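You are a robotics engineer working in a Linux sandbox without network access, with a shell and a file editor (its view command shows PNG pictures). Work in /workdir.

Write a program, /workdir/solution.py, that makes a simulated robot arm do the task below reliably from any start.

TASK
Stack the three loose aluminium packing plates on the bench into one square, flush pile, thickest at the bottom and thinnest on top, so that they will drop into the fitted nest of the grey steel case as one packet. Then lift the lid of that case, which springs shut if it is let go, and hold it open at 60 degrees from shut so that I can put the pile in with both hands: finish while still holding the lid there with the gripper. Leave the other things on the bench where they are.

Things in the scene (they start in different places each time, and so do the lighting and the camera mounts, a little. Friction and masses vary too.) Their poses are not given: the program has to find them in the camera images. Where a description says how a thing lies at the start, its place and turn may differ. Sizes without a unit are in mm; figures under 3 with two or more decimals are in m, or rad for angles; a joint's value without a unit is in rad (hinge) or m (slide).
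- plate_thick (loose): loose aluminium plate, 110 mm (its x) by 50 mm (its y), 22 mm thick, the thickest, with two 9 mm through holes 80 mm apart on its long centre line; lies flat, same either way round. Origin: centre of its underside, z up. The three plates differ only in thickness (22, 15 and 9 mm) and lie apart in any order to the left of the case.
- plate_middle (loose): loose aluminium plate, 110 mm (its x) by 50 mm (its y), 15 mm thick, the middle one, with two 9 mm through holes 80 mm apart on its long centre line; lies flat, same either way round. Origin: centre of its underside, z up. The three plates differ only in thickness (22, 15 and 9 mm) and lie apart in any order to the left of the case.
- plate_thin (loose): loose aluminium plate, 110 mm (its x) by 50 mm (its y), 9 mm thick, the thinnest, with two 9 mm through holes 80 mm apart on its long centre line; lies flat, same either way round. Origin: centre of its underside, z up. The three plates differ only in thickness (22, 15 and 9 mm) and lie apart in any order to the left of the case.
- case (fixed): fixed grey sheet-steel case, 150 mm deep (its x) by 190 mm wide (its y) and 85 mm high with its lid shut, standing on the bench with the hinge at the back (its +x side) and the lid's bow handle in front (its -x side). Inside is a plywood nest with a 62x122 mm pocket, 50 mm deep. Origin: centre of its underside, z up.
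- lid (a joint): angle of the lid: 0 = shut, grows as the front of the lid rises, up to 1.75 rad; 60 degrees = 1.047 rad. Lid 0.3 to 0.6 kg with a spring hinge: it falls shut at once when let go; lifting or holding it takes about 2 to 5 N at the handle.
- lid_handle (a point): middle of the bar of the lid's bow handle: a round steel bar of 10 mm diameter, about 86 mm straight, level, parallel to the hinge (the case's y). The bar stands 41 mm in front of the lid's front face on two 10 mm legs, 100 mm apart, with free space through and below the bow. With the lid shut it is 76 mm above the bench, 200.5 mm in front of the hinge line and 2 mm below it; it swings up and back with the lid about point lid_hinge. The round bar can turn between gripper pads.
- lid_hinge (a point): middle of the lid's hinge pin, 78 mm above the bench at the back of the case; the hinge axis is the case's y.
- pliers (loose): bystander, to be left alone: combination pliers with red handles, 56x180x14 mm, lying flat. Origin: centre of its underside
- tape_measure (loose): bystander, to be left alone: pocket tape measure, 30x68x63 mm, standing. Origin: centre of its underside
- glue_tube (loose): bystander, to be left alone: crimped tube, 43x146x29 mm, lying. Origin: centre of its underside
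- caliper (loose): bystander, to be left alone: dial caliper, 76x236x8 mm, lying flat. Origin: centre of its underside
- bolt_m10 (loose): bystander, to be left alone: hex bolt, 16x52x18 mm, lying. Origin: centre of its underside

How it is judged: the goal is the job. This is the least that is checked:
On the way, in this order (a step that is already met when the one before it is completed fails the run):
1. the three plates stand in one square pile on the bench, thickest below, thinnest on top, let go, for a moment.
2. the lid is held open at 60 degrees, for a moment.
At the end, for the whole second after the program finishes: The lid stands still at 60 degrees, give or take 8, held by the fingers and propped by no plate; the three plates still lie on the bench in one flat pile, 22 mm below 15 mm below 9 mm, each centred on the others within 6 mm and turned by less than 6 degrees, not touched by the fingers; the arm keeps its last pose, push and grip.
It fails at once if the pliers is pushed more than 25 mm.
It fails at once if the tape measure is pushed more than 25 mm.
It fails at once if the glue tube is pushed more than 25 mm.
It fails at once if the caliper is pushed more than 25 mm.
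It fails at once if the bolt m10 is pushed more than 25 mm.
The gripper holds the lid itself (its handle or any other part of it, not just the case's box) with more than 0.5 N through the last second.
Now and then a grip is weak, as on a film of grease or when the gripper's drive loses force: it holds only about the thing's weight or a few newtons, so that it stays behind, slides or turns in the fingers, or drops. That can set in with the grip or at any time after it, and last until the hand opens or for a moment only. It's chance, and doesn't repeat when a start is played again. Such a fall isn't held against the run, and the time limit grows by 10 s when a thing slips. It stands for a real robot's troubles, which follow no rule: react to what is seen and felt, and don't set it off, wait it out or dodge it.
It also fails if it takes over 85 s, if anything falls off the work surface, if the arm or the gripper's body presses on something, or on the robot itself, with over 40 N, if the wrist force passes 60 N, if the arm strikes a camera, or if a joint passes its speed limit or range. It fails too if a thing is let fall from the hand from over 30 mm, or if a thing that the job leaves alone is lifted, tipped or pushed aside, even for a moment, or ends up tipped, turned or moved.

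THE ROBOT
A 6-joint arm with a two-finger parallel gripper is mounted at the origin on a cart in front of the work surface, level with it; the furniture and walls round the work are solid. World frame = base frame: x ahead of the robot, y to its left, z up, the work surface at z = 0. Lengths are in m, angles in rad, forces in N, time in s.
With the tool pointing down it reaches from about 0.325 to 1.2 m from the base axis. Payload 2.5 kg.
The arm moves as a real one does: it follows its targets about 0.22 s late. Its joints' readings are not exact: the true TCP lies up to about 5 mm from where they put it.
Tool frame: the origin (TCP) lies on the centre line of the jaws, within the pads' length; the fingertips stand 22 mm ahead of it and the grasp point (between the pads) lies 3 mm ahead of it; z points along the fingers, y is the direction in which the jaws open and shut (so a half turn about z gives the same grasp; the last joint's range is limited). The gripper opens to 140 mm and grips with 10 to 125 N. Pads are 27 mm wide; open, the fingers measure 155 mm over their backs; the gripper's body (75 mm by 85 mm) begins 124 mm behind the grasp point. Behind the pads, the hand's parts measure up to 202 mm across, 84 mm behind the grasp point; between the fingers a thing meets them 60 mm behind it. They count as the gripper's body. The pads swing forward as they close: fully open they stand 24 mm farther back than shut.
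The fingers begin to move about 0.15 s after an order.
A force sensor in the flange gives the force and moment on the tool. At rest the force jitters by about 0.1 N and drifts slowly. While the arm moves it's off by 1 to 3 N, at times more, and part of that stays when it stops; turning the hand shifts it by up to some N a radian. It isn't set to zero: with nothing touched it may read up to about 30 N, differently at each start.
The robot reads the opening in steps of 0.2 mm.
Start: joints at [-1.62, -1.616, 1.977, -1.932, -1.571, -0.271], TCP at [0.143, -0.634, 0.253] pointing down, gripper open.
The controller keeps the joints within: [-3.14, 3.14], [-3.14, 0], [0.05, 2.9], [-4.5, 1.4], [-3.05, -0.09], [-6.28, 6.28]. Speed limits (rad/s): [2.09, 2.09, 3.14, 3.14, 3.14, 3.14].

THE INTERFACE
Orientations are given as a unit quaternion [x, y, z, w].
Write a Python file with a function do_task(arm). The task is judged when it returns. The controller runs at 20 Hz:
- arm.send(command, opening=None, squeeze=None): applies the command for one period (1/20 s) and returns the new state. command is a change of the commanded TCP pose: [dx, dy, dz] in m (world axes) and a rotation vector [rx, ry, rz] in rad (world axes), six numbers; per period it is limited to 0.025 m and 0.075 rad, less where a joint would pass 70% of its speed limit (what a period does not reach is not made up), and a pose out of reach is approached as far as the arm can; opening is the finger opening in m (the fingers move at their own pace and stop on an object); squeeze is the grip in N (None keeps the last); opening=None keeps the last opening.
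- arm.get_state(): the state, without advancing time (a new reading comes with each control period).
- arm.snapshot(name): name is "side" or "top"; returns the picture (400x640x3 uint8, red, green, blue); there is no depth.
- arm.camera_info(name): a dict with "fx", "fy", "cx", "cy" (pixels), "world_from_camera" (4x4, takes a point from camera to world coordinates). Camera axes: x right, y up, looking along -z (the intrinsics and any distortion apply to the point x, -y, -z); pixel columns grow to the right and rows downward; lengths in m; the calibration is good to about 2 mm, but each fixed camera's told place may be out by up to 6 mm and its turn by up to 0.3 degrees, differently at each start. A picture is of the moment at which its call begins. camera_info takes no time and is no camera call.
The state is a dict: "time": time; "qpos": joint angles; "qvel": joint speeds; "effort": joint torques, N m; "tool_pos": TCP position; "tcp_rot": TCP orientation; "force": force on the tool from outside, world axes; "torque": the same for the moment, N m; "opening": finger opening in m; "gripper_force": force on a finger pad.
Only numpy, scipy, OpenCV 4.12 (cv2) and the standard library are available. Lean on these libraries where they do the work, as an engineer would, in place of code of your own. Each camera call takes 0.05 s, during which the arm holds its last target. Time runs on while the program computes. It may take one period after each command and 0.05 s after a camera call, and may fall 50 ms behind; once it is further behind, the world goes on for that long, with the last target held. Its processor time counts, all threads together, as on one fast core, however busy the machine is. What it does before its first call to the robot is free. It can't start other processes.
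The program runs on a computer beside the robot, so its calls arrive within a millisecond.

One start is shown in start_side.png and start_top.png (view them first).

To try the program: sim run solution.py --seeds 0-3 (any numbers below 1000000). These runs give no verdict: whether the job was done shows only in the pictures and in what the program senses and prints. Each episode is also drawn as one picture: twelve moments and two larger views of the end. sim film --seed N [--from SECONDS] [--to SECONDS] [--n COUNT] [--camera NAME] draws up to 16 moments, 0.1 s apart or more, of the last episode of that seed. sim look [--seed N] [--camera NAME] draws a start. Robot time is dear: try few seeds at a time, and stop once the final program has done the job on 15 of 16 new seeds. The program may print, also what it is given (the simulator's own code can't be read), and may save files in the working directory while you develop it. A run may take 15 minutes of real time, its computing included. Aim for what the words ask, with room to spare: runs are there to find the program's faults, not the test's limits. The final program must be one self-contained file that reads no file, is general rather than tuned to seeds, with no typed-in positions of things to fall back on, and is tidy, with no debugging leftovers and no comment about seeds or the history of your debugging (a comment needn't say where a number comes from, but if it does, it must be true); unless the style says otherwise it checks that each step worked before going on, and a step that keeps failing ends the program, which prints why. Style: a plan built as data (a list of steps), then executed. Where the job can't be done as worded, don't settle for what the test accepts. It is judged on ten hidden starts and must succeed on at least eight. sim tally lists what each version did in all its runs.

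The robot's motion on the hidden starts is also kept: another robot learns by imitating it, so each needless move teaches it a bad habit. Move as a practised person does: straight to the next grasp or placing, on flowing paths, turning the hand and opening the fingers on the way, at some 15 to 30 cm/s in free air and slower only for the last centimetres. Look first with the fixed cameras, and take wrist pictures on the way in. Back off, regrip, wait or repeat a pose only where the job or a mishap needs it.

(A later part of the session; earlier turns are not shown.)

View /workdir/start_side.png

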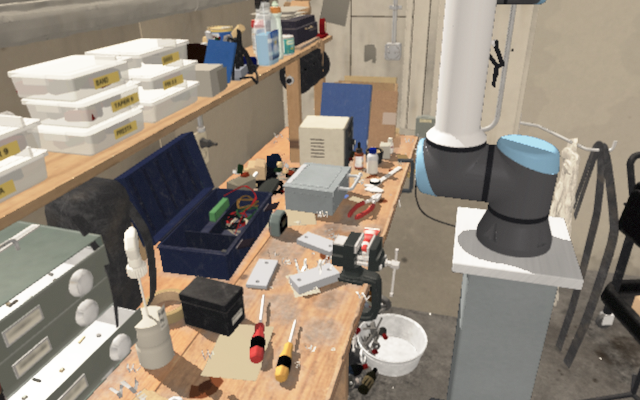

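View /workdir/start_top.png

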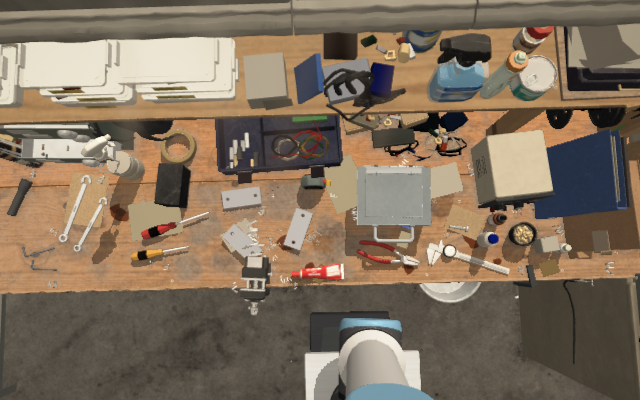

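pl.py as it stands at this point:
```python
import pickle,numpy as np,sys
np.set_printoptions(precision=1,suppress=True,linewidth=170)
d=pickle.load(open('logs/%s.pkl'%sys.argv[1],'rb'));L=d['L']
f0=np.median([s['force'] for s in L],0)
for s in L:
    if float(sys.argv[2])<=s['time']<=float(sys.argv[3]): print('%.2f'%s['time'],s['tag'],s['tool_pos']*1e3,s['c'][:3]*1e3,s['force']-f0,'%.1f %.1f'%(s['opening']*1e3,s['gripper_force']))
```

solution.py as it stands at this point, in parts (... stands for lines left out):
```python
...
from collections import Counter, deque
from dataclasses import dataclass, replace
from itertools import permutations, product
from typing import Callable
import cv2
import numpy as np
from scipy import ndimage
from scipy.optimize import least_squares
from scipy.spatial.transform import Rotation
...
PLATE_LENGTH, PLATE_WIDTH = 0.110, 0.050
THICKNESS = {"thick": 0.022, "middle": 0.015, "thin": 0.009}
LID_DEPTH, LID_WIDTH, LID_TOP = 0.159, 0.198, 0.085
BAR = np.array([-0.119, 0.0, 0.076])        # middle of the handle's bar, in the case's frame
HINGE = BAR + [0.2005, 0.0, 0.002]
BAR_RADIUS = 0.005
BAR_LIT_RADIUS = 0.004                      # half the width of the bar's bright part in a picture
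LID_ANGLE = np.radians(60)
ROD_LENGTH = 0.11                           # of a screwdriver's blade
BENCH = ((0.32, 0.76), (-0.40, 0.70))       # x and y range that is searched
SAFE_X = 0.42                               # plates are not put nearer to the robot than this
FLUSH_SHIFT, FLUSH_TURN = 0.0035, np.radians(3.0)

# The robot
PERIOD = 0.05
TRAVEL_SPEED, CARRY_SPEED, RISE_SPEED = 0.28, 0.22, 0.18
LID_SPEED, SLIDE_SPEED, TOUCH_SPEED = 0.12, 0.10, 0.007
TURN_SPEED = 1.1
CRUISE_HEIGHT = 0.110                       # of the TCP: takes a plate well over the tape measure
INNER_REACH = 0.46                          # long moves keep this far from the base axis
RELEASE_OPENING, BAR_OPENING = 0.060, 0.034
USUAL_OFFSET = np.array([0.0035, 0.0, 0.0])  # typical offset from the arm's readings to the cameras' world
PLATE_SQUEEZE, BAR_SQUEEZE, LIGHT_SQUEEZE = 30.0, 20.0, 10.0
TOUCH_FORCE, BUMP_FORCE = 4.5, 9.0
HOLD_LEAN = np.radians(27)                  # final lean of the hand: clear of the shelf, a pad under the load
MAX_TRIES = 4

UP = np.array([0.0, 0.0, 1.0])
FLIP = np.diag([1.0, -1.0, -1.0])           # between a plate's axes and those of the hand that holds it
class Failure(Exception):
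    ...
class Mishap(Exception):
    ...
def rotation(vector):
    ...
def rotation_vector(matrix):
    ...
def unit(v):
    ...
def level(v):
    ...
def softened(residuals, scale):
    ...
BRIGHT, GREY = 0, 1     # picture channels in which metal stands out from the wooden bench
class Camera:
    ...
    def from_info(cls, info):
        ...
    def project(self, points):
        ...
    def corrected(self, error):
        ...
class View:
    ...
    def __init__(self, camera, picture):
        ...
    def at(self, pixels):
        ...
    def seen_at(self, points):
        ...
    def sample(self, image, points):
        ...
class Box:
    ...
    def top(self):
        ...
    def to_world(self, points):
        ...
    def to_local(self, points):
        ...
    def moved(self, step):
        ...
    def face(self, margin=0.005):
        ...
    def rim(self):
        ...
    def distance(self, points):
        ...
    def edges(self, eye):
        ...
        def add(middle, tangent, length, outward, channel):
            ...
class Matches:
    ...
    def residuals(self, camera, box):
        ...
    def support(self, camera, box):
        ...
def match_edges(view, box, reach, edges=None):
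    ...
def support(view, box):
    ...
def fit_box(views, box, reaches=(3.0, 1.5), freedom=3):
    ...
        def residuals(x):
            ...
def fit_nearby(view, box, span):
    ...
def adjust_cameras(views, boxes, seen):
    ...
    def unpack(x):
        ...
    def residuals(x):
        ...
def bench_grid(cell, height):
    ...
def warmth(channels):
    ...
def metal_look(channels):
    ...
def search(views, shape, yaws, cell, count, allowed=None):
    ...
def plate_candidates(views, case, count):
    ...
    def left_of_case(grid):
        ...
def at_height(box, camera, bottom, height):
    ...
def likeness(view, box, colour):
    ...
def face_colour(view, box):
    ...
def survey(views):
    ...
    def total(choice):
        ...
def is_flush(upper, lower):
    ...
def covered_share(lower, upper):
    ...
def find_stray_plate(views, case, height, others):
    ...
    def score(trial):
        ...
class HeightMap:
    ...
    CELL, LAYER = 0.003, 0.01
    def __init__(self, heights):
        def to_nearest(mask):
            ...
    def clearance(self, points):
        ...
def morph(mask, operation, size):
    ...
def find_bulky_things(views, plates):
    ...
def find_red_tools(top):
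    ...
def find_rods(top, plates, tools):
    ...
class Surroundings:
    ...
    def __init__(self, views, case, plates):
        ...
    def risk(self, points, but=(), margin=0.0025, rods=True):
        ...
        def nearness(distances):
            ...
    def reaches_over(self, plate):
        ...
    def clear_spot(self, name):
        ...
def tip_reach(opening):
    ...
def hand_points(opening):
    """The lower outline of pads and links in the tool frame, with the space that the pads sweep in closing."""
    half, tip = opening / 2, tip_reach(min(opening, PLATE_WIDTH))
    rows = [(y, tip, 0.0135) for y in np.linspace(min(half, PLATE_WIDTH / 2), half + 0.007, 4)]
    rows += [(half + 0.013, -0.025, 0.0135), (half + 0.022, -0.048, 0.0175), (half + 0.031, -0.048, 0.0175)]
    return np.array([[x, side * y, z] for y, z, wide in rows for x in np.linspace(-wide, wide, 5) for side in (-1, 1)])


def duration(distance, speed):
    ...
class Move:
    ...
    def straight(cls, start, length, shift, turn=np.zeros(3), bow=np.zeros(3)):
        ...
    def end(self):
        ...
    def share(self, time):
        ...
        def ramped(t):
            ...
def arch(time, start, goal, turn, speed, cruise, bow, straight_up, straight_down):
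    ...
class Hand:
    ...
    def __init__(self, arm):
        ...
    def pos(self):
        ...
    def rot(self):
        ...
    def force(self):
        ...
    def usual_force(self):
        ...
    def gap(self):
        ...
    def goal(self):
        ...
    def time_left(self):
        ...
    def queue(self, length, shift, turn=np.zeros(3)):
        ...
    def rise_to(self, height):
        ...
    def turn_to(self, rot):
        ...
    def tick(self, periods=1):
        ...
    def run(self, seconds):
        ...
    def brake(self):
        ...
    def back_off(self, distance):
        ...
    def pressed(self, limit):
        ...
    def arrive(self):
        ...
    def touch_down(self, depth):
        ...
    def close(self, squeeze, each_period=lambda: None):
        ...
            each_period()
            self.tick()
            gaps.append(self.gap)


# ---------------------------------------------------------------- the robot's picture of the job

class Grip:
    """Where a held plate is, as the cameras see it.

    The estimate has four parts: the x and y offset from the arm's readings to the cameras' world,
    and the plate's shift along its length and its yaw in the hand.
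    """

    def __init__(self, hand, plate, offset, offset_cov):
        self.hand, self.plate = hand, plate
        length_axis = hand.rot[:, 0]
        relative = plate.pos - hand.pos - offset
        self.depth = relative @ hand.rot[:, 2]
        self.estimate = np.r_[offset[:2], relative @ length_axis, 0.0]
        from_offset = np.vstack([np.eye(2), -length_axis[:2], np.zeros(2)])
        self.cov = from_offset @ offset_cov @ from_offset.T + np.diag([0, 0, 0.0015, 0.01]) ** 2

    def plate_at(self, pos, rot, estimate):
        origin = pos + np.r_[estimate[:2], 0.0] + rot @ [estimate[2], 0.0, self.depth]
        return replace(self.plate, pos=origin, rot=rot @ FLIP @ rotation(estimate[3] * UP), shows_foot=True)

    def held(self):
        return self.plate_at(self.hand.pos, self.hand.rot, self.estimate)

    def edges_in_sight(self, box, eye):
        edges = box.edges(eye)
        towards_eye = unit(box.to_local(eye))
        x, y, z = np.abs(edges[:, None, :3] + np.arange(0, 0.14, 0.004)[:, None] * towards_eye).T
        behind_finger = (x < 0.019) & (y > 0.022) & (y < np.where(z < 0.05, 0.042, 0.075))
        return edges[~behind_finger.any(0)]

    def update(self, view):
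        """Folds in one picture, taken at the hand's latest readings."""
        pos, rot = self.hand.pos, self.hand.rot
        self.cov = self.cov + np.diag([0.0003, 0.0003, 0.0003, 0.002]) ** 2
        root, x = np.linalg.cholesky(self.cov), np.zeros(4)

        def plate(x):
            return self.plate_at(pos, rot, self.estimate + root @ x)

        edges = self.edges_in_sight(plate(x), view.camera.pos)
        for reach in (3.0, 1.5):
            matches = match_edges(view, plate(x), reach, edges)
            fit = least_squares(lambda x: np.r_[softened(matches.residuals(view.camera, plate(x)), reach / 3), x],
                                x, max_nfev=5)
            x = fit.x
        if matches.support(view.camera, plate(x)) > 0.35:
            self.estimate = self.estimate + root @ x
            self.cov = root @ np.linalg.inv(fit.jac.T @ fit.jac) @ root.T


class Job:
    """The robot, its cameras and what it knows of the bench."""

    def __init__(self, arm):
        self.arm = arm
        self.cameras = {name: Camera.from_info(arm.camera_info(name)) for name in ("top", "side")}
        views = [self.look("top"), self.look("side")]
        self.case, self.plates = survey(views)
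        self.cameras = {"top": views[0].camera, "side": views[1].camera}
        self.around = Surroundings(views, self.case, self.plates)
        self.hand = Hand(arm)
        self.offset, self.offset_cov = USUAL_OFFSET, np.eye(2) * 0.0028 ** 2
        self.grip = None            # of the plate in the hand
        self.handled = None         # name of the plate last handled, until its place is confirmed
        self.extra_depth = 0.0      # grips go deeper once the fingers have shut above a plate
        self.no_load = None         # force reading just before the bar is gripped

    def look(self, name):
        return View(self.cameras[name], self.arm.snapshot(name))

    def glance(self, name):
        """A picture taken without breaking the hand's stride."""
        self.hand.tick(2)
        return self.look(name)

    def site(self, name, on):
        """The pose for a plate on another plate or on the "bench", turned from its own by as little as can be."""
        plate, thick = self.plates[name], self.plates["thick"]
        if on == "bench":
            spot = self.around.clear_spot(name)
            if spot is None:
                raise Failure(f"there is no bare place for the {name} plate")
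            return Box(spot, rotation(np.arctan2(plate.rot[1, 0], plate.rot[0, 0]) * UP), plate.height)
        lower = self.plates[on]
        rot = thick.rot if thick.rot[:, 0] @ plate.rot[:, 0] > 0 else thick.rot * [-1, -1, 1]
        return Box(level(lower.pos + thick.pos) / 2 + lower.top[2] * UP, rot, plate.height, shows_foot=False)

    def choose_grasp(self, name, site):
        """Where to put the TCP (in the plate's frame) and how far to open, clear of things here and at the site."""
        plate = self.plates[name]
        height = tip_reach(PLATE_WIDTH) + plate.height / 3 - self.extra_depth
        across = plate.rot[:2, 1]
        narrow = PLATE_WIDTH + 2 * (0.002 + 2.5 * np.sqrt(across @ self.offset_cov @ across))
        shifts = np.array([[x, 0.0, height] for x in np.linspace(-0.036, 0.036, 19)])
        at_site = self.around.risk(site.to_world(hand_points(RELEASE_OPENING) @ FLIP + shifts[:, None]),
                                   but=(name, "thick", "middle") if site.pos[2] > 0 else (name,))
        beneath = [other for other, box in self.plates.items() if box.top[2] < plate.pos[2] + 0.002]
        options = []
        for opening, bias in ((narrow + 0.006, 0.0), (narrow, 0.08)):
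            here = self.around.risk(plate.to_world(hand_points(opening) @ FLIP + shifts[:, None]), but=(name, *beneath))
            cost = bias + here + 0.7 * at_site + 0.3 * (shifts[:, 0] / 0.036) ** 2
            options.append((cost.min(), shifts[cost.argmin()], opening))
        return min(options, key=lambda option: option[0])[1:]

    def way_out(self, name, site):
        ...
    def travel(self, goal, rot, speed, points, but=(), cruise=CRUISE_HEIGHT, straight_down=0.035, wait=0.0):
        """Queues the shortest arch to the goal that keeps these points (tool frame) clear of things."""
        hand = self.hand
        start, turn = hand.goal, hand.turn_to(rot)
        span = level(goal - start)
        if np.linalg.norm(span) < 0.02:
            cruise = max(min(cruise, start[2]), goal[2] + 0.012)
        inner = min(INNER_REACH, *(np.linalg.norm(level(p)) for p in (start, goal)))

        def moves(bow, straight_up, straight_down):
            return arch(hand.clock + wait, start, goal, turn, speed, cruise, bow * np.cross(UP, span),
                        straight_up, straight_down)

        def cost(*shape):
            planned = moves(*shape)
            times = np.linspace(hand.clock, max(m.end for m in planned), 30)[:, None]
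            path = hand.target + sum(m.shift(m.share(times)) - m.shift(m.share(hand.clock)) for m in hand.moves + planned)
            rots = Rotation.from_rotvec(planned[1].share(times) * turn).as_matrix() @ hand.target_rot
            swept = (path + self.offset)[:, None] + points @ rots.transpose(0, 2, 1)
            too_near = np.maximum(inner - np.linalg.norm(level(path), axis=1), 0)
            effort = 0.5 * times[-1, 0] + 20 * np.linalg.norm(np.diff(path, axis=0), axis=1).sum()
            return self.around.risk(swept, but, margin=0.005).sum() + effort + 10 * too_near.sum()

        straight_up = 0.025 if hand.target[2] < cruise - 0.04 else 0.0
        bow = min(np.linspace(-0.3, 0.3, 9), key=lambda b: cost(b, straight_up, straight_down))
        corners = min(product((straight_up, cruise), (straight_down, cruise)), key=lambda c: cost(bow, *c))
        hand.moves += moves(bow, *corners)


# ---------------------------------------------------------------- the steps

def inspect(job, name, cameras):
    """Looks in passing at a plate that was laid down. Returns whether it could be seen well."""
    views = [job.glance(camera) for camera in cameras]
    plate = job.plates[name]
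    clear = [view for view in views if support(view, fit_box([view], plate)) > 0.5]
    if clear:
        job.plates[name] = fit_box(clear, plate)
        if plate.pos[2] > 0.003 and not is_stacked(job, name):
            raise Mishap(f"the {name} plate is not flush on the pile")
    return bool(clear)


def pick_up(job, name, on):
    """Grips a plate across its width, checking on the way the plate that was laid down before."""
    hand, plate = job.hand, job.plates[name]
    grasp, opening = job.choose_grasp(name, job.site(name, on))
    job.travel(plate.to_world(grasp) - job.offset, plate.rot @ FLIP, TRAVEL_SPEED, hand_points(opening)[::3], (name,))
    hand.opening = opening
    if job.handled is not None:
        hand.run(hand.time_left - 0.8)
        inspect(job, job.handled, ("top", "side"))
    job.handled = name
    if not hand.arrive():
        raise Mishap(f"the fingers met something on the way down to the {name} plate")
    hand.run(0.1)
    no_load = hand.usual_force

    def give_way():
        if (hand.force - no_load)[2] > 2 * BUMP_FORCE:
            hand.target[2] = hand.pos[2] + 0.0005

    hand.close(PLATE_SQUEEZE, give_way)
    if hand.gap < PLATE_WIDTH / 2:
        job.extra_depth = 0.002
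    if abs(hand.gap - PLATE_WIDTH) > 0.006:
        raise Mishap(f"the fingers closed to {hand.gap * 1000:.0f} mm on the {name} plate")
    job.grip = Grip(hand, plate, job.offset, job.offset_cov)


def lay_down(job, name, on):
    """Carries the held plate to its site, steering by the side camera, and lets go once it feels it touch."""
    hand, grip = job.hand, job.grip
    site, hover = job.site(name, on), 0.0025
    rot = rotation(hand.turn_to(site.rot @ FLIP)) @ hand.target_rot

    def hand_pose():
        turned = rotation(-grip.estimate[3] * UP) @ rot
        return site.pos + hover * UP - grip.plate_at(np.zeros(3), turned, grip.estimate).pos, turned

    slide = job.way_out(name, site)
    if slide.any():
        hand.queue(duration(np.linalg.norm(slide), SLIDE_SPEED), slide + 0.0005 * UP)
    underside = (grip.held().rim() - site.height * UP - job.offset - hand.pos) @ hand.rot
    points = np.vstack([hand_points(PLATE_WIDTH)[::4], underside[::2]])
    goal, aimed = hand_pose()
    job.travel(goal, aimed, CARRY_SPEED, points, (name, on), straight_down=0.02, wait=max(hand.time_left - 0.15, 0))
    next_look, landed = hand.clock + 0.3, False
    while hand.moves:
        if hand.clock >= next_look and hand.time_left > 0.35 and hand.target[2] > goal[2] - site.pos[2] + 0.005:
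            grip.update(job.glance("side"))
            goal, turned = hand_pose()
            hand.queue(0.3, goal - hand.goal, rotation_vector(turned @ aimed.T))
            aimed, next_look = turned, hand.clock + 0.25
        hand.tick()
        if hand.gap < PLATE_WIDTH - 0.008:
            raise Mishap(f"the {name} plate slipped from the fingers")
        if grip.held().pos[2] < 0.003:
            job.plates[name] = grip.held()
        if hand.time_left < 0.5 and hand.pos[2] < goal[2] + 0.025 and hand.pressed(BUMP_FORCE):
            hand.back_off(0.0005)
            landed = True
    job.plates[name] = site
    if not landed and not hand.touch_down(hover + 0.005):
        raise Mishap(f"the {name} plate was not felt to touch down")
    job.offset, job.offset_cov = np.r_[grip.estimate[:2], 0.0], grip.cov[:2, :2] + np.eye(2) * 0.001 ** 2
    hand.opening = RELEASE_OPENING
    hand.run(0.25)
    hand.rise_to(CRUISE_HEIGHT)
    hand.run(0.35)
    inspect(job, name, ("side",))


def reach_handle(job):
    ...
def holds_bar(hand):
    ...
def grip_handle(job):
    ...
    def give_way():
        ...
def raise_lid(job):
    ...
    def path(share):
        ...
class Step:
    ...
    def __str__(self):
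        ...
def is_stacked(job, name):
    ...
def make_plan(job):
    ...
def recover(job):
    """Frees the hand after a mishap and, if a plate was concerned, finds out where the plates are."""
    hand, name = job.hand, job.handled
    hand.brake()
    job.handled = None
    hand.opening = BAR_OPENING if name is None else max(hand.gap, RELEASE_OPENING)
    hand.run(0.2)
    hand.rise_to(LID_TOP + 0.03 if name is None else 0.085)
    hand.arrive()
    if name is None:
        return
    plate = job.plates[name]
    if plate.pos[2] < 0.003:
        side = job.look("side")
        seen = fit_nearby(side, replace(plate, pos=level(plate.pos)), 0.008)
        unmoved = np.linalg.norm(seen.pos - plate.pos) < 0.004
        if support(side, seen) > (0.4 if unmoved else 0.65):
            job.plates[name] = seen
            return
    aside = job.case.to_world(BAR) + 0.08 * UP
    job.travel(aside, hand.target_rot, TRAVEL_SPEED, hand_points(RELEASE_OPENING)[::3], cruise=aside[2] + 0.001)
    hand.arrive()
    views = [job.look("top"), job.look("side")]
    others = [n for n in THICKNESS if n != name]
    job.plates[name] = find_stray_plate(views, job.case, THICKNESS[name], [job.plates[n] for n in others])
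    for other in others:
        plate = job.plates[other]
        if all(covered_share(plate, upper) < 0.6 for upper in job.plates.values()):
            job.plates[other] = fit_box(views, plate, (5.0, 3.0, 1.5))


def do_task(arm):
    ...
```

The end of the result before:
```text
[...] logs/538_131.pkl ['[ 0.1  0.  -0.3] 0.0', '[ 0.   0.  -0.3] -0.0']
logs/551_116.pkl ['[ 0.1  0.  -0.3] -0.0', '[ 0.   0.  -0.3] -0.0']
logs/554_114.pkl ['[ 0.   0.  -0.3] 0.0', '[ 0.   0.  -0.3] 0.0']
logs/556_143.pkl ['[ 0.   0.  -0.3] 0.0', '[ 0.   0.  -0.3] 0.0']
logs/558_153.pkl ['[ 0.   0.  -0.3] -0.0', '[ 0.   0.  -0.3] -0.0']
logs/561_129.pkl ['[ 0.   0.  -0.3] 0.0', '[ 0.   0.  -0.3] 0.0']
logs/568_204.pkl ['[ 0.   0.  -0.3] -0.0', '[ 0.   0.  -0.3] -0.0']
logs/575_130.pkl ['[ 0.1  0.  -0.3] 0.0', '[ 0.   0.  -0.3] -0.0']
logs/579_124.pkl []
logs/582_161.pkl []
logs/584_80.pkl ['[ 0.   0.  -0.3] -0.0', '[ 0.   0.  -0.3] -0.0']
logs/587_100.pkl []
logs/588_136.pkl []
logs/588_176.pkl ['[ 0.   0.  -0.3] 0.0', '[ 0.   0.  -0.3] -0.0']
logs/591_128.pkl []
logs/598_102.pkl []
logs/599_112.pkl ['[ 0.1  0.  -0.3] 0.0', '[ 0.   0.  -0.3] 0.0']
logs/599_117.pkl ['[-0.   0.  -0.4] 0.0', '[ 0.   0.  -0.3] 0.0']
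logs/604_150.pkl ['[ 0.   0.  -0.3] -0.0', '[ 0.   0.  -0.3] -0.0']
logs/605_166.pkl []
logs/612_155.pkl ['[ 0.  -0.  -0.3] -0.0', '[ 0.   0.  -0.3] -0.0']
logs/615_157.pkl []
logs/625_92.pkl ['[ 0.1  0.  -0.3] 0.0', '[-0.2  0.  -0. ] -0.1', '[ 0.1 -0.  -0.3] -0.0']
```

```bash
cd /workdir; python3 - <<'E'
import pickle,numpy as np
from solution import *
np.set_printoptions(precision=1,suppress=True,linewidth=170)
d=pickle.load(open('logs/625_92.pkl','rb'));L=d['L'];T=d['plates']['thick']['rot']
y=lambda R:np.degrees(np.arctan2(R[1,0],R[0,0]))
print(y(T))
for i,s in enumerate(L):
    if s['tag']=='lay_down' and (s['opening']>.049 and L[i-1]['opening']<=.049 or L[i-1]['tag']!='lay_down'): print(s['time'],s['tool_pos']*1e3,y(Rotation.from_quat(s['tcp_rot']).as_matrix()),s['opening'])
for i,P,e in d['G']: print(d['P'][i][1]['time'],e*[1e3,1e3,1e3,57.3])
E
python3 pl.py 625_92 6.1 6.9;python3 pl.py 625_92 15.0 16.0; python3 pl.py 625_92 64.2 66
```

```text
82.40507255645092
6.475 [424.3 440.9  25.5] -14.4756061282597 0.04888
9.475 [544.4 181.2  47.8] -97.51179842818183 0.058092
15.5 [549.2 182.3  47.6] -101.51602177081799 0.048692
15.8 [548.8 182.4  47.9] -100.7830391269821 0.058092
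22.05 [553.2 181.   47.5] -104.46640772745754 0.048692
23.5 [544.5 181.5  47.7] -97.59392222868892 0.057904
32.0333 [548.6 179.9  47.6] -100.81333547739645 0.048504
33.3833 [544.5 181.5  47.7] -97.59479494681754 0.057904
36.6833 [456.8 322.1  23.4] -9.218255709423742 0.048128
39.8333 [539.8 141.9  60.7] -97.3632452855934 0.057715999999999996
46.85 [549.  179.3  60.5] -97.80546541414499 0.048128
48.45 [544.8 179.9  60.7] -97.59460084062869 0.057715999999999996
55.6 [548.9 178.8  60.5] -100.7978794474973 0.048128
57.25 [544.8 180.   60.7] -97.59453956743363 0.057715999999999996
64.425 [549.  178.6  60.5] -100.93979794289493 0.048128
66.075 [544.8 180.   60.7] -97.59451143101342 0.057715999999999996
6.825 [ 4.7  4.7 35.8 -0.1]
7.225 [ 4.7  4.7 35.8 -0.1]
7.625 [ 4.7  4.7 35.8 -0.1]
8.025 [ 4.7  4.7 35.8 -0.1]
22.35 [ 4.7  4.7 36.1  0. ]
37.0333 [ 4.7  5.5 -1.5 -0.2]
37.4333 [ 5.4  5.6 -2.3 -0.2]
37.8333 [ 5.4  5.6 -2.3 -0.2]
38.2333 [ 5.4  5.6 -2.3 -0.2]
38.6333 [ 5.4  5.6 -2.3 -0.2]
47.2 [ 5.4  5.6 36.1  0. ]
55.95 [ 5.4  5.6 36.1  0. ]
64.775 [ 5.4  5.6 36.1  0. ]
6.12 pick_up [423.9 440.5  26.9] [0. 0. 0.] [-0.7  0.2 -0.4] 68.1 0.0
6.17 pick_up [423.9 440.6  26.2] [0. 0. 0.] [-0.4  0.4 -0.1] 68.1 0.0
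6.22 pick_up [423.9 440.6  25.7] [0. 0. 0.] [-0.9 -0.1  0.1] 68.1 0.0
6.28 pick_up [423.9 440.6  25.4] [0. 0. 0.] [-2.4 -3.5  0.1] 58.1 0.8
6.33 pick_up [424.1 440.7  25.4] [0. 0. 0.] [-0.4 -1.  10.7] 48.9 28.9
6.38 pick_up [424.3 440.8  25.5] [0. 0. 0.] [-3.5 -1.7 11.7] 48.9 29.0
6.42 pick_up [424.3 440.9  25.5] [0. 0. 0.] [-4.5 -2.4 12.9] 48.9 29.1
6.47 lay_down [424.3 440.9  25.5] [0.  0.  0.1] [-3.5 -1.8 12.2] 48.9 29.1
6.53 lay_down [424.3 440.9  25.5] [0.  0.  0.8] [-3.9 -2.  12.6] 48.9 29.1
6.58 lay_down [424.3 440.9  25.6] [0. 0. 2.] [-2.5 -1.2  9.6] 48.9 28.9
6.62 lay_down [424.2 440.8  25.7] [0.  0.  3.6] [0.5 0.3 0.1] 48.9 29.3
6.67 lay_down [423.9 440.7  26.1] [ 0.  -0.   5.4] [-0.2 -0.  -2.5] 48.7 29.5
6.72 lay_down [423.7 440.5  27.5] [ 0.1 -0.2  7. ] [-0.5  0.9 -3.6] 48.7 29.6
6.78 lay_down [423.6 440.4  30. ] [ 0.5 -1.1  8.2] [-0.7  0.2 -3.9] 48.7 29.6
6.83 lay_down [423.6 440.3  33.8] [ 3.3 -6.8 17.9] [-1.   0.3 -4.2] 48.7 29.6
15.00 pick_up [548.7 182.3  54.9] [ 0.  0. -0.] [0.7 0.2 0.5] 69.2 0.0
15.05 pick_up [548.7 182.3  52.2] [0. 0. 0.] [0.7 0.4 0.2] 69.2 0.0
15.10 pick_up [548.6 182.3  50.3] [0. 0. 0.] [1.3 0.1 0.3] 69.2 0.0
15.15 pick_up [548.6 182.3  49.1] [0. 0. 0.] [ 0.8  0.2 -0.4] 69.2 0.0
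15.20 pick_up [548.7 182.3  48.3] [0. 0. 0.] [0.1 0.2 0.1] 69.2 0.0
15.25 pick_up [548.7 182.3  47.8] [0. 0. 0.] [0.2 0.1 0.6] 69.2 0.0
15.30 pick_up [548.7 182.3  47.5] [0. 0. 0.] [0.3 0.1 0. ] 59.2 0.0
15.35 pick_up [548.8 182.3  47.4] [0. 0. 0.] [-2.4 -1.2 16.7] 48.7 27.9
15.40 pick_up [549.2 182.3  47.6] [0. 0. 0.] [-2.6 -0.3 12.1] 48.7 29.1
15.45 pick_up [549.2 182.3  47.6] [0. 0. 0.] [-3.6 -0.4 13.6] 48.7 29.2
15.50 lay_down [549.2 182.3  47.6] [-0.2  0.1  0.4] [-2.2  0.2 12.5] 48.7 29.2
15.55 lay_down [549.3 182.3  47.6] [-1.   0.4  2.2] [-1.5 -0.2 11.3] 48.7 29.1
15.60 lay_down [549.1 182.3  47.7] [ 1.7 -0.4 -1.4] [ 2.3 -0.3  2.1] 48.5 29.2
15.65 lay_down [548.7 182.4  47.8] [0. 0. 0.] [ 0.5  0.3 -0.8] 48.5 29.5
15.70 lay_down [548.6 182.4  47.8] [0. 0. 0.] [-0.1 -0.1 -1.1] 48.5 29.6
15.75 lay_down [548.6 182.4  47.9] [0. 0. 0.] [ 0.3 -0.2 -1.2] 48.5 29.6
15.80 lay_down [548.8 182.4  47.9] [0. 0. 0.] [0.2 0.  0.3] 58.1 0.0
15.85 lay_down [549.  182.3  48. ] [0. 0. 0.] [0.3 0.3 0.6] 60.0 0.0
15.90 lay_down [549.1 182.3  48.1] [0.  0.  0.1] [0.1 0.2 0.1] 60.0 0.0
15.95 lay_down [549.2 182.3  48.1] [0.  0.  0.8] [0.1 0.1 0.2] 60.0 0.0
16.00 lay_down [549.2 182.3  48.1] [0.  0.  2.1] [ 0.2  0.3 -0.1] 60.0 0.0
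64.22 pick_up [548.5 178.6  60.3] [0. 0. 0.] [-1.2  1.8 -0.5] 56.2 0.1
64.28 pick_up [548.8 178.6  60.4] [0. 0. 0.] [1.  0.  7.5] 48.1 29.1
64.33 pick_up [548.9 178.6  60.5] [0. 0. 0.] [-1.6 -0.2  9.3] 48.1 29.2
64.38 pick_up [548.9 178.6  60.5] [0. 0. 0.] [-2.3 -0.5  9.8] 48.1 29.3
64.42 lay_down [549.  178.6  60.5] [0.  0.  0.4] [-2.4 -0.4 10.9] 48.1 29.3
64.47 lay_down [549.  178.6  60.5] [0.  0.  2.2] [-1.1 -0.5  8.9] 48.1 29.2
64.53 lay_down [548.9 178.6  60.6] [0.  0.  4.2] [1.5 0.4 1.8] 48.1 29.4
64.58 lay_down [548.6 178.6  61. ] [0.  0.  4.5] [ 1.1  0.1 -2.1] 48.1 29.6
64.62 lay_down [548.3 178.6  62.3] [0.  0.  2.9] [-0.   0.3 -2.5] 48.1 29.6
64.67 lay_down [548.3 178.6  64.6] [0.  0.  0.8] [-0.3 -0.3 -2.6] 48.1 29.6
64.72 lay_down [548.4 178.6  67.2] [-0.  0.  0.] [ 0.1 -0.3 -2.3] 48.1 29.6
64.78 lay_down [548.5 178.6  69.6] [-1.8  1.3  0. ] [ 0.3 -0.9 -1.3] 48.1 29.6
64.88 lay_down [548.1 178.9  72.6] [-1.4  0.1  0. ] [ 0.8 -1.1 -1.4] 48.1 29.6
64.92 lay_down [547.6 179.2  73.4] [-0.5 -0.  -0. ] [ 1.1 -0.3 -2.1] 48.1 29.6
64.97 lay_down [547.  179.5  74. ] [-0. -0. -0.] [ 0.8 -0.6 -1.5] 48.1 29.6
65.03 lay_down [546.3 179.6  74.3] [ 0.  0. -1.] [ 0.9  0.7 -2. ] 48.1 29.7
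65.08 lay_down [545.8 179.8  74.4] [ 0.   0.  -2.7] [ 0.5  0.3 -1.3] 48.1 29.6
65.12 lay_down [545.4 179.8  74.3] [ 0.   0.  -3.7] [ 0.6 -0.3 -1.6] 48.1 29.6
65.17 lay_down [545.2 179.9  73.5] [ 0.   0.  -3.1] [ 0.6 -0.4 -1.6] 48.1 29.6
65.22 lay_down [545.1 179.9  71.9] [ 0.   0.  -1.4] [ 0.9 -0.4 -0.6] 48.1 29.6
65.28 lay_down [545.  179.9  69.9] [ 0.   0.  -0.1] [ 0.6 -0.4 -1. ] 48.1 29.6
65.33 lay_down [544.8 180.   67.8] [ 0.   0.  -0.4] [ 0.7  0.  -1. ] 48.1 29.6
65.38 lay_down [544.7 180.   66.2] [ 0.   0.  -0.4] [ 0.1  0.2 -0.9] 48.1 29.6
65.42 lay_down [544.6 180.   64.9] [ 0.   0.  -0.4] [ 0.   0.  -0.7] 48.1 29.6
65.47 lay_down [544.6 180.   64. ] [ 0.   0.  -0.4] [ 0.4 -0.2 -0.5] 48.1 29.6
65.53 lay_down [544.6 180.   63.3] [ 0.   0.  -0.4] [ 0.5  0.1 -0.4] 48.1 29.6
65.58 lay_down [544.6 180.   62.7] [ 0.   0.  -0.4] [ 0.4 -0.  -0.2] 48.1 29.6
65.62 lay_down [544.6 180.   62.2] [ 0.   0.  -0.4] [ 0.3  0.1 -0.4] 48.1 29.6
65.67 lay_down [544.6 180.   61.7] [ 0.   0.  -0.4] [ 0.4 -0.1 -0.6] 48.1 29.6
65.72 lay_down [544.6 180.   61.3] [ 0.   0.  -0.4] [ 0.6  0.4 -0.6] 48.1 29.6
65.78 lay_down [544.6 180.   60.9] [ 0.   0.  -0.4] [ 0.6  0.4 -0.4] 48.1 29.7
65.83 lay_down [544.7 180.   60.6] [ 0.   0.  -0.4] [-1.4  0.   6.8] 48.1 30.2
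65.88 lay_down [545.  180.   60.5] [-0.1  0.   2. ] [-2.   0.1 10.8] 48.1 30.6
65.92 lay_down [545.2 180.   60.5] [0. 0. 0.] [-1.6  0.2 10.7] 48.1 30.6
65.97 lay_down [545.2 180.   60.6] [0. 0. 0.] [1.4 0.4 3.4] 48.1 29.9
```

```bash
cd /workdir; cp solution.py old.py; python3 - <<'E'
s=open('solution.py').read()
a=s.index('class Grip');b=s.index('class Job')
s=s[:a]+'''class Grip:
    """Where a gripped plate is, as the cameras see it.

    The estimate has four parts: the x and y offset from the arm's readings to the cameras' world,
    and the plate's shift along its length and its yaw in the hand. A plate gripped near one end is
    turned by the pad that reaches it first, and the pads' friction keeps it so.
    """

    def __init__(self, hand, plate, offset, offset_cov):
        self.hand, self.plate = hand, plate
        self.released = None        # the hand's pose when it let go
        along, across, down = (hand.rot * [1, -1, 1]).T
        relative = plate.pos - hand.pos - offset
        self.depth = relative @ down
        lever = relative @ along - np.clip(relative @ along, -PAD_WIDTH / 2, PAD_WIDTH / 2)
        yaw_per_push = lever / (lever ** 2 + (PLATE_LENGTH ** 2 + PLATE_WIDTH ** 2) / 12)
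        self.estimate = np.r_[offset[:2], relative @ along, yaw_per_push * (relative @ across)]
        from_offset = np.vstack([np.eye(2), -along[:2], -yaw_per_push * across[:2]])
        self.cov = (from_offset @ offset_cov @ from_offset.T
                    + np.diag([0, 0, 0.0015, 0.01 + 0.0007 * abs(yaw_per_push)]) ** 2)

    @property
    def offset(self):
        """The offset and its covariance, as they hold for another place on the bench."""
        return np.r_[self.estimate[:2], 0.0], self.cov[:2, :2] + np.eye(2) * 0.001 ** 2

    def plate_at(self, pos, rot, estimate):
        turned = rot @ FLIP @ rotation(estimate[3] * UP)
        origin = pos + np.r_[estimate[:2], 0.0] + turned @ [estimate[2], 0.0, -self.depth]
        return replace(self.plate, pos=origin, rot=turned, shows_foot=self.released is None)

    def held(self):
        return self.plate_at(self.hand.pos, self.hand.rot, self.estimate)

    def edges_in_sight(self, box, eye):
        edges = box.edges(eye)
        if self.released is not None:
            return edges
        rays = edges[:, None, :3] + np.arange(0, 0.14, 0.004)[:, None] * unit(box.to_local(eye))
        x, y, z = np.abs(rays + [self.estimate[2], 0.0, 0.0]).T
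        behind_finger = (x < 0.019) & (y > 0.022) & (y < np.where(z < 0.05, 0.042, 0.075))
        return edges[~behind_finger.any(0)]

    def update(self, view):
        """Folds in a picture of the plate: in the hand at its latest readings, or where it was let go."""
        pos, rot = self.released or (self.hand.pos, self.hand.rot)
        self.cov = self.cov + np.diag([0.0003, 0.0003, 0.0003, 0.002]) ** 2
        root, x = np.linalg.cholesky(self.cov), np.zeros(4)

        def plate(x):
            return self.plate_at(pos, rot, self.estimate + root @ x)

        def residuals(x):
            return np.r_[softened(matches.residuals(view.camera, plate(x)), reach / 3), x]

        edges = self.edges_in_sight(plate(x), view.camera.pos)
        for reach in (3.0, 1.5):
            matches = match_edges(view, plate(x), reach, edges)
            fit = least_squares(residuals, x, max_nfev=5)
            x = fit.x
        if matches.support(view.camera, plate(x)) > 0.25:
            self.estimate = self.estimate + root @ x
            self.cov = root @ np.linalg.inv(fit.jac.T @ fit.jac) @ root.T


'''+s[b:]
s=s.replace("RELEASE_OPENING, BAR_OPENING =","PAD_WIDTH = 0.027\nRELEASE_OPENING, BAR_OPENING =")
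s=s.replace("tip, 0.0135)","tip, PAD_WIDTH / 2)").replace("-0.025, 0.0135)","-0.025, PAD_WIDTH / 2)")
s=s.replace("    job.offset, job.offset_cov = np.r_[grip.estimate[:2], 0.0], grip.cov[:2, :2] + np.eye(2) * 0.001 ** 2\n","    grip.released = hand.pos, hand.rot\n    job.offset, job.offset_cov = grip.offset\n")
s=s.replace('''def inspect(job, name, cameras):''','''def inspect(job, name, cameras, least_support=0.5):''').replace("fit_box([view], plate)) > 0.5]","fit_box([view], plate)) > least_support]")
s=s.replace('''        job.plates[name] = fit_box(clear, plate)
''','''        job.plates[name] = fit_box(clear, plate)
        job.learn_from_landing(clear)
''').replace('inspect(job, name, ("side",))','inspect(job, name, ("side",), least_support=0.65)')
s=s.replace('''    def site(self''','''    def learn_from_landing(self, views):
        """Refines the offset from pictures of the plate that was last let go."""
        if self.grip is not None and self.grip.released is not None:
            for view in views:
                self.grip.update(view)
            self.offset, self.offset_cov = self.grip.offset

    def site(self''')
s=s.replace('''    others = [n for n in THICKNESS if n != name]
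''','''    job.learn_from_landing(views)
    others = [n for n in THICKNESS if n != name]
''')
s=s.replace("    job.handled = name\n","    job.handled, job.grip = name, None\n")
s=s.replace("goal[2] + 0.012)","goal[2] + 0.025)")
s=s.replace("if hand.time_left < 0.5 and hand.pos[2] < goal[2] + 0.025 and","if hand.time_left < 0.5 and hand.target[2] < hand.pos[2] < goal[2] + 0.025 and")
s=s.replace("np.radians(3.0)","np.radians(3.5)")
open('solution.py','w').write(s)
E
cat > rp.py <<'E'
import pickle,glob,sys,types,numpy as np,importlib
import solution as N, old as O
np.set_printoptions(precision=1,suppress=True,linewidth=170)
class H:
    def set(h,s): h.pos=s['tool_pos'];h.rot=N.Rotation.from_quat(s['tcp_rot']).as_matrix()
E={0:[],1:[]}
for f in sorted(glob.glob('logs/*.pkl')):
    d=pickle.load(open(f,'rb'));L=d['L']
    if not any(s['tag']=='lay_down' for s in L):continue
    v=[N.View(N.Camera(**d['cams'][n]),d['P'][k][2]) for k,n in enumerate(('top','side'))]
    cams=[w.camera for w in v];case,pl=N.survey(v)
    for w,c in zip(v,cams): w.camera=c
    pl={k:N.fit_box(v,b) for k,b in pl.items()}
    st=[i for i in range(1,len(L)) if L[i]['tag']=='lay_down' and L[i-1]['tag']=='pick_up']
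    offs={0:(N.USUAL_OFFSET,np.eye(2)*.0028**2),1:(N.USUAL_OFFSET,np.eye(2)*.0028**2)}
    for nm,i in list(zip(('middle','thin'),st))[:2 if len(st)==2 else 1]:
        j=next(k for k in range(i,len(L)) if L[k]['opening']>.055)-1
        t1=next((L[k]['time'] for k in range(j+30,len(L)) if L[k]['tag']=='lay_down' and L[k-1]['tag']=='pick_up'),999)
        out=[]
        for m,M in enumerate((O,N)):
            h=H();h.set(L[i-1]);g=M.Grip(h,pl[nm],*offs[m])
            for n,s,im,tag in d['P']:
                if n=='side' and L[i]['time']-.05<=s['time']<L[j]['time']: h.set(s);g.update(N.View(cams[1],im))
            h.set(L[j]);b=N.replace(g.held(),shows_foot=False);offs[m]=np.r_[g.estimate[:2],0],g.cov[:2,:2]+1e-6*np.eye(2);out.append(b)
        W=[N.View(cams[n=='side'],im) for n,s,im,tag in d['P'] if L[j]['time']+.6<s['time']<t1]
        b0=N.replace(out[1],pos=N.level(out[1].pos)+(0.022 if nm=='middle' else .037)*N.UP)
        W=[w for w in W if N.support(w,N.fit_box([w],b0))>.7]
        if not W: continue
        T=N.fit_box(W,b0);r=[np.r_[T.to_local(b.pos)[:2]*1e3,np.degrees(N.rotation_vector(b.rot@T.rot.T)[2])] for b in out]
        for m in(0,1):E[m].append(r[m])
        print(f,nm,'s%.0f'%(g.estimate[2]*1e3),*r)
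for m in(0,1):print(np.sqrt(np.mean(np.square(E[m]),0)).round(2).tolist(),np.abs(E[m]).max(0))
E
python3 rp.py
```

```text
logs/538_107.pkl middle s-1 [0.6 0.2 0.2] [0.6 0.3 0.4]
logs/538_107.pkl thin s3 [ 0.7  0.9 -0. ] [ 0.7  0.7 -0.1]
logs/538_131.pkl middle s-27 [0.  1.  0.8] [0.  0.8 0.7]
logs/538_131.pkl thin s-32 [0.7 1.1 0.7] [0.5 1.1 0.7]
logs/551_116.pkl thin s16 [-1.1  0.2  0.2] [-1.1  0.2  0.2]
logs/554_114.pkl middle s9 [-0.2  0.4  1. ] [-0.3  0.4  0.9]
logs/554_114.pkl thin s24 [ 0.7 -0.3 -0.1] [ 0.4 -0.2 -0.6]
logs/556_143.pkl thin s-25 [-0.9  0.4 -0.9] [-0.5  0.8 -0.5]
logs/558_153.pkl thin s-11 [-0.  0.  0.] [-0.  -0.1 -0.1]
logs/561_129.pkl middle s1 [ 0.9 -0.6  0.6] [ 0.8 -0.7  0.6]
logs/561_129.pkl thin s1 [ 1.1 -0.4  0.6] [ 1.  -0.4  0.6]
logs/568_204.pkl middle s-37 [-0.6  0.8 -0.4] [-0.8  1.1 -0.5]
logs/568_204.pkl thin s-1 [0.8 0.8 0.1] [0.6 0.8 0. ]
logs/575_130.pkl middle s-2 [-1.7  0.3  0. ] [-1.6  0.2 -0. ]
logs/575_130.pkl thin s-22 [-1.2  0.3  1. ] [-0.9  0.4  0.5]
logs/584_80.pkl middle s-4 [1.  0.4 0.8] [1.  0.4 0.8]
logs/584_80.pkl thin s-0 [-0.   0.3  0.1] [0.  0.3 0.1]
logs/588_176.pkl middle s-1 [-0.4  0.4  0.3] [-0.6  0.3  0.2]
logs/599_112.pkl thin s0 [ 0.6 -0.3  0.4] [ 0.6 -0.4  0.4]
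logs/599_117.pkl middle s-1 [-0.3 -1.3  0.5] [-0.1 -1.5  0.4]
logs/599_117.pkl thin s0 [-1.  -0.6  0. ] [-0.4 -1.3 -0.1]
logs/604_150.pkl thin s-21 [ 0.5 -0.8 -0.5] [ 0.9  0.3 -0.3]
logs/612_155.pkl middle s18 [0.5 0.2 0.8] [ 0.4 -0.3  0.5]
logs/612_155.pkl thin s-3 [-0.4 -0.4  0.1] [-0.4 -0.5  0. ]
logs/625_92.pkl middle s35 [ 2.1 -1.   4.3] [ 3.  -1.3  4.3]
[0.87, 0.63, 1.01] [2.1 1.3 4.3]
[0.91, 0.7, 0.97] [3.  1.5 4.3]
```

```bash
cd /workdir; cat > rp2.py <<'E'
import pickle,numpy as np,cv2
import solution as N
np.set_printoptions(precision=1,suppress=True,linewidth=170)
class H:
    def set(h,s): h.pos=s['tool_pos'];h.rot=N.Rotation.from_quat(s['tcp_rot']).as_matrix()
d=pickle.load(open('logs/625_92.pkl','rb'));L=d['L']
v=[N.View(N.Camera(**d['cams'][n]),d['P'][k][2]) for k,n in enumerate(('top','side'))]
cams=[w.camera for w in v];case,pl=N.survey(v)
for w,c in zip(v,cams): w.camera=c
pl={k:N.fit_box(v,b) for k,b in pl.items()}
i=[i for i in range(1,len(L)) if L[i]['tag']=='lay_down'][0];h=H();h.set(L[i-1]);g=N.Grip(h,pl['middle'],N.USUAL_OFFSET,np.eye(2)*.0028**2);o=[];cam=cams[1]
for n,s,im,tag in d['P']:
    if n=='side' and 6.4<s['time']<9.4:
        h.set(s);w=N.View(cam,im);g.update(w);b=g.held();e=g.edges_in_sight(b,cam.pos);m=N.match_edges(w,b,1.5,e)
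        print(s['time'],g.estimate*[1e3,1e3,1e3,57.3],np.sqrt(np.diag(g.cov))*[1e3,1e3,1e3,57.3],m.support(cam,b),b.pos)
        uv=cam.project(b.to_world(e[:,:3]));c=np.rint(uv.mean(0)).astype(int)-[40,35]
        r=cv2.resize(im[c[1]:c[1]+70,c[0]:c[0]+80,::-1],None,fx=8,fy=8,interpolation=cv2.INTER_CUBIC)
        for p in uv: cv2.circle(r,tuple(((p-c+.5)*8).astype(int).tolist()),1,(0,0,255),1)
        o.append(r)
o+=[o[0]*0]*(-len(o)%3)
cv2.imwrite('s.png',np.vstack([np.hstack(o[i:i+3]) for i in range(0,len(o),3)]))
E
python3 rp2.py
```

View /workdir/s.png

```text
6.825 [ 4.2  2.8 34.7 -0.2] [2.8 2.2 2.9 1.7] 0.4309701817322719 [0.5 0.4 0. ]
7.225 [ 4.2  2.8 34.7 -0.2] [2.8 2.2 2.9 1.7] 0.1530505899044351 [0.5 0.4 0.1]
7.625 [ 4.2  2.8 34.7 -0.2] [2.8 2.3 2.9 1.7] 0.12339069582377137 [0.5 0.3 0.1]
8.025 [ 4.2  2.8 34.7 -0.2] [2.8 2.3 2.9 1.7] 0.005600348903437475 [0.5 0.2 0.1]
```

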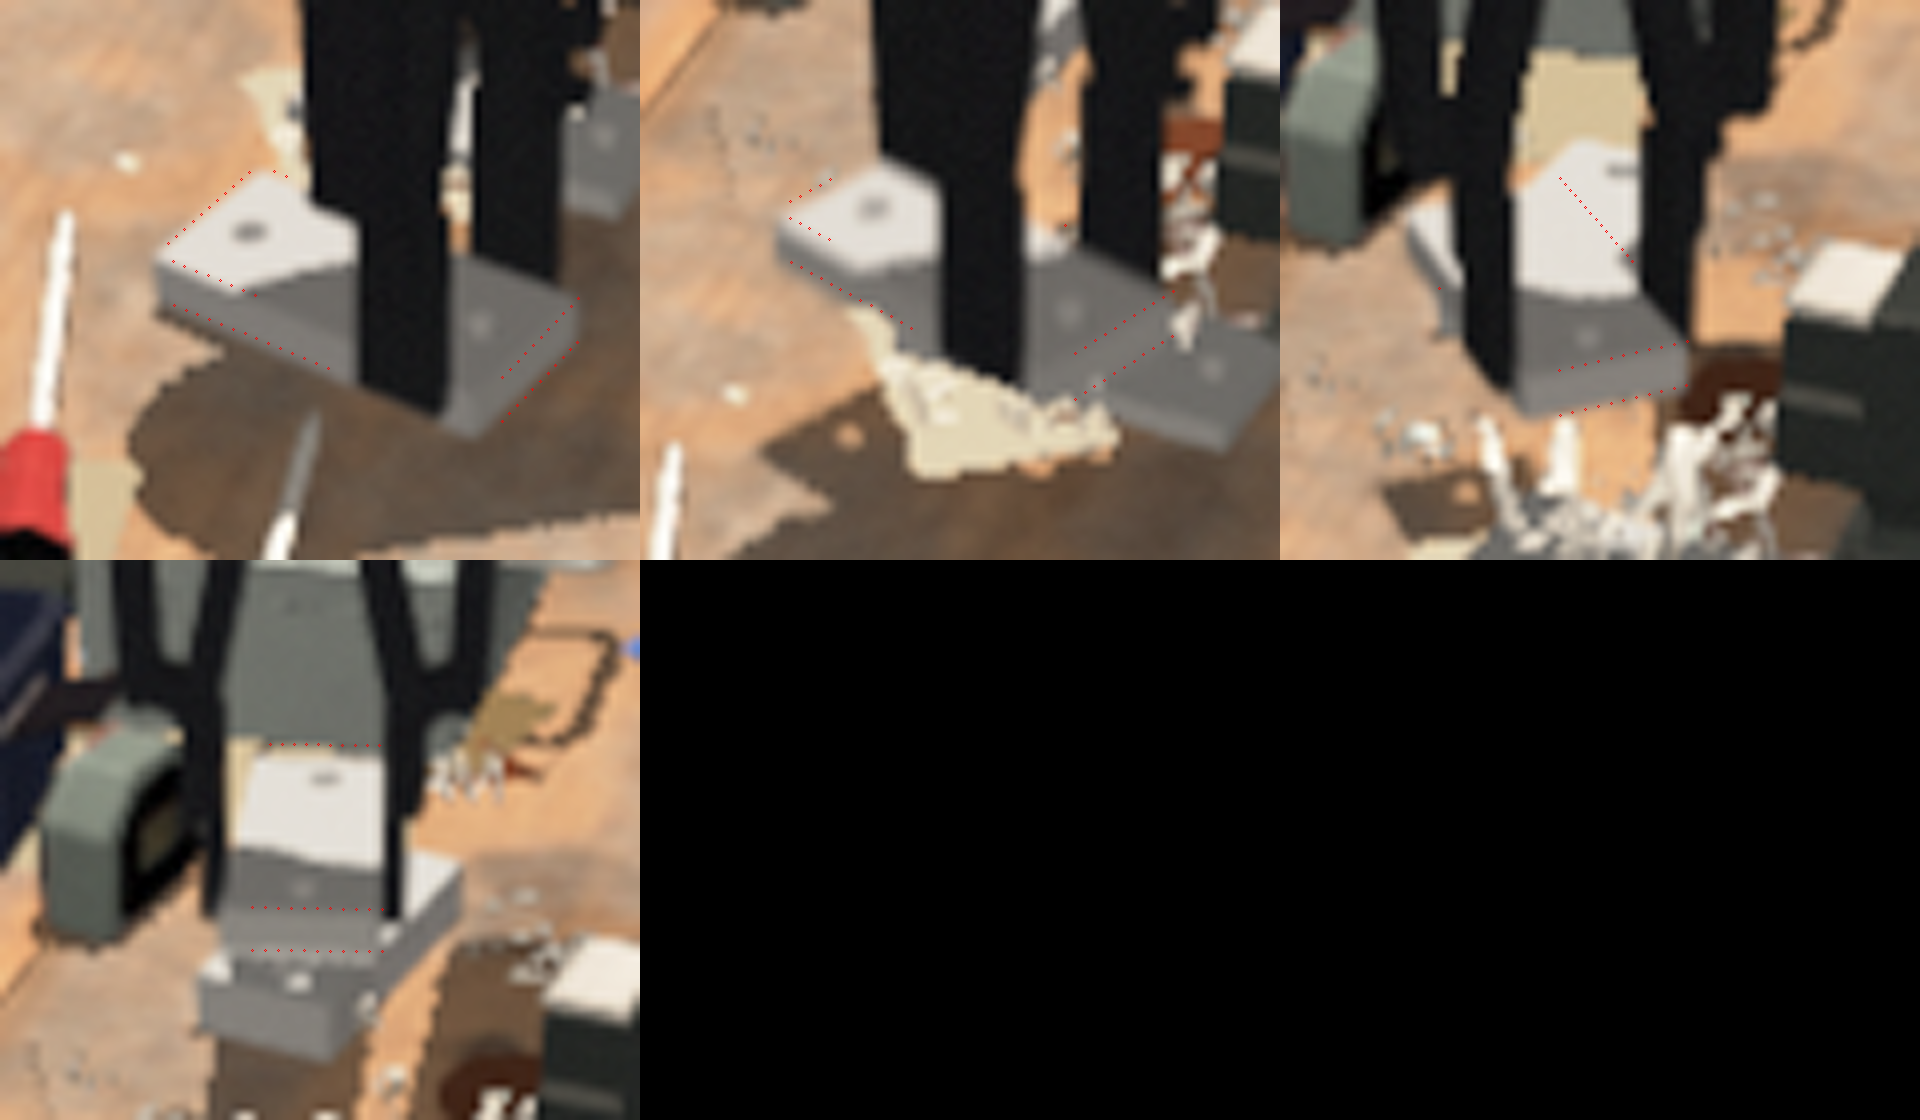

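```bash
cd /workdir; python3 - <<'E'
s=open('solution.py').read()
s=s.replace('''    The estimate has four parts: the x and y offset from the arm's readings to the cameras' world,
    and the plate's shift along its length and its yaw in the hand. A plate gripped near one end is
    turned by the pad that reaches it first, and the pads' friction keeps it so.''','''    The estimate has five parts: the x and y offset from the arm's readings to the cameras' world,
    and the plate's shift along its length, its yaw and its pitch in the hand. A plate gripped near
    one end may droop; it is also turned by the pad that reaches it first, and friction keeps it so.''')
s=s.replace("yaw_per_push * (relative @ across)]","yaw_per_push * (relative @ across), 0.0]")
s=s.replace("-yaw_per_push * across[:2]])","-yaw_per_push * across[:2], np.zeros(2)])")
s=s.replace("0.01 + 0.0007 * abs(yaw_per_push)]) ** 2)\n","0.01 + 0.0007 * abs(yaw_per_push), 0]) ** 2)\n        self.drift = np.array([0.0003, 0.0003, 0.0003, 0.002, 0.003 + abs(lever)])      # from picture to picture\n")
s=s.replace('''        turned = rot @ FLIP @ rotation(estimate[3] * UP)
        origin = pos + np.r_[estimate[:2], 0.0] + turned @ [estimate[2], 0.0, -self.depth]
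''','''        turned = rot @ FLIP @ rotation([0.0, estimate[4], estimate[3]])
        between_pads = pos + np.r_[estimate[:2], 0.0] + (self.depth - self.plate.height / 2) * rot[:, 2]
        origin = between_pads + turned @ [estimate[2], 0.0, -self.plate.height / 2]
''')
s=s.replace('''    def edges_in_sight''','''    def laid_flat(self):
        return np.r_[self.estimate[:4], 0.0]

    def let_go(self):
        self.released = self.hand.pos, self.hand.rot
        self.estimate = self.laid_flat()
        self.cov[4] = self.cov[:, 4] = 0.0
        self.drift[4] = 0.001

    def edges_in_sight''')
s=s.replace("    grip.released = hand.pos, hand.rot\n","    grip.let_go()\n").replace("grip.plate_at(np.zeros(3), turned, grip.estimate)","grip.plate_at(np.zeros(3), turned, grip.laid_flat())")
s=s.replace("np.diag([0.0003, 0.0003, 0.0003, 0.002]) ** 2","np.diag(self.drift ** 2)").replace("np.linalg.cholesky(self.cov), np.zeros(4)","np.linalg.cholesky(self.cov), np.zeros(5)")
s=s.replace("(x < 0.019) & (y > 0.022) & (y < np.where(z < 0.05, 0.042, 0.075))","(x < 0.017) & (y > PLATE_WIDTH / 2 + 0.0005) & (y < np.where(z < 0.065, 0.036, 0.065))")
s=s.replace("bias + here + 0.7 * at_site + 0.3 * (shifts[:, 0] / 0.036) ** 2","bias + here + 0.7 * at_site + 0.1 * np.abs(shifts[:, 0] / 0.036) + 0.5 * (shifts[:, 0] / 0.036) ** 4")
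s=s.replace("hand.clock + 0.25\n","hand.clock + 0.2\n")
open('solution.py','w').write(s)
E
sed -i 's/\*\[1e3,1e3,1e3,57.3\]/*[1e3,1e3,1e3,57.3,57.3]/g' rp2.py tail.py; python3 rp2.py; sed -i 's/h.set(L\[j\]);b=/h.set(L[j]);m and g.let_go();b=/' rp.py; python3 rp.py | tail -8
```

```text
6.825 [ 5.2  5.6 36.  -2.8  1.9] [2.7 1.2 2.9 0.9 0.6] 0.6492361511757893 [0.5 0.4 0. ]
7.225 [ 6.1  5.9 35.2 -3.3  2.9] [2.4 1.1 2.7 0.8 0.6] 0.3694770095729722 [0.5 0.4 0.1]
7.625 [ 7.7  5.4 33.7 -3.1  2.1] [1.3 1.  1.7 0.7 0.9] 0.3172450489747574 [0.5 0.3 0.1]
8.025 [ 7.7  5.3 33.5 -2.8  2. ] [0.8 1.  1.3 0.7 0.7] 0.38755095054350164 [0.5 0.2 0.1]
logs/599_117.pkl middle s-2 [-0.4 -1.3  0.7] [-0.7 -0.5  0.5]
logs/599_117.pkl thin s-0 [-1.  -0.6  0.1] [-0.6 -0.9 -0.1]
logs/604_150.pkl thin s-22 [ 0.4 -0.8 -0.5] [ 0.9  0.1 -0.4]
logs/612_155.pkl middle s19 [0.5 0.1 0.8] [ 0.3 -0.   0.6]
logs/612_155.pkl thin s-3 [-0.5 -0.4  0. ] [-0.5 -0.4 -0.1]
logs/625_92.pkl middle s33 [ 1.5 -1.3  4. ] [-1.9 -0.3  1.3]
[0.83, 0.64, 0.96] [1.6 1.3 4. ]
[0.74, 0.46, 0.49] [1.9 1.1 1.3]
```

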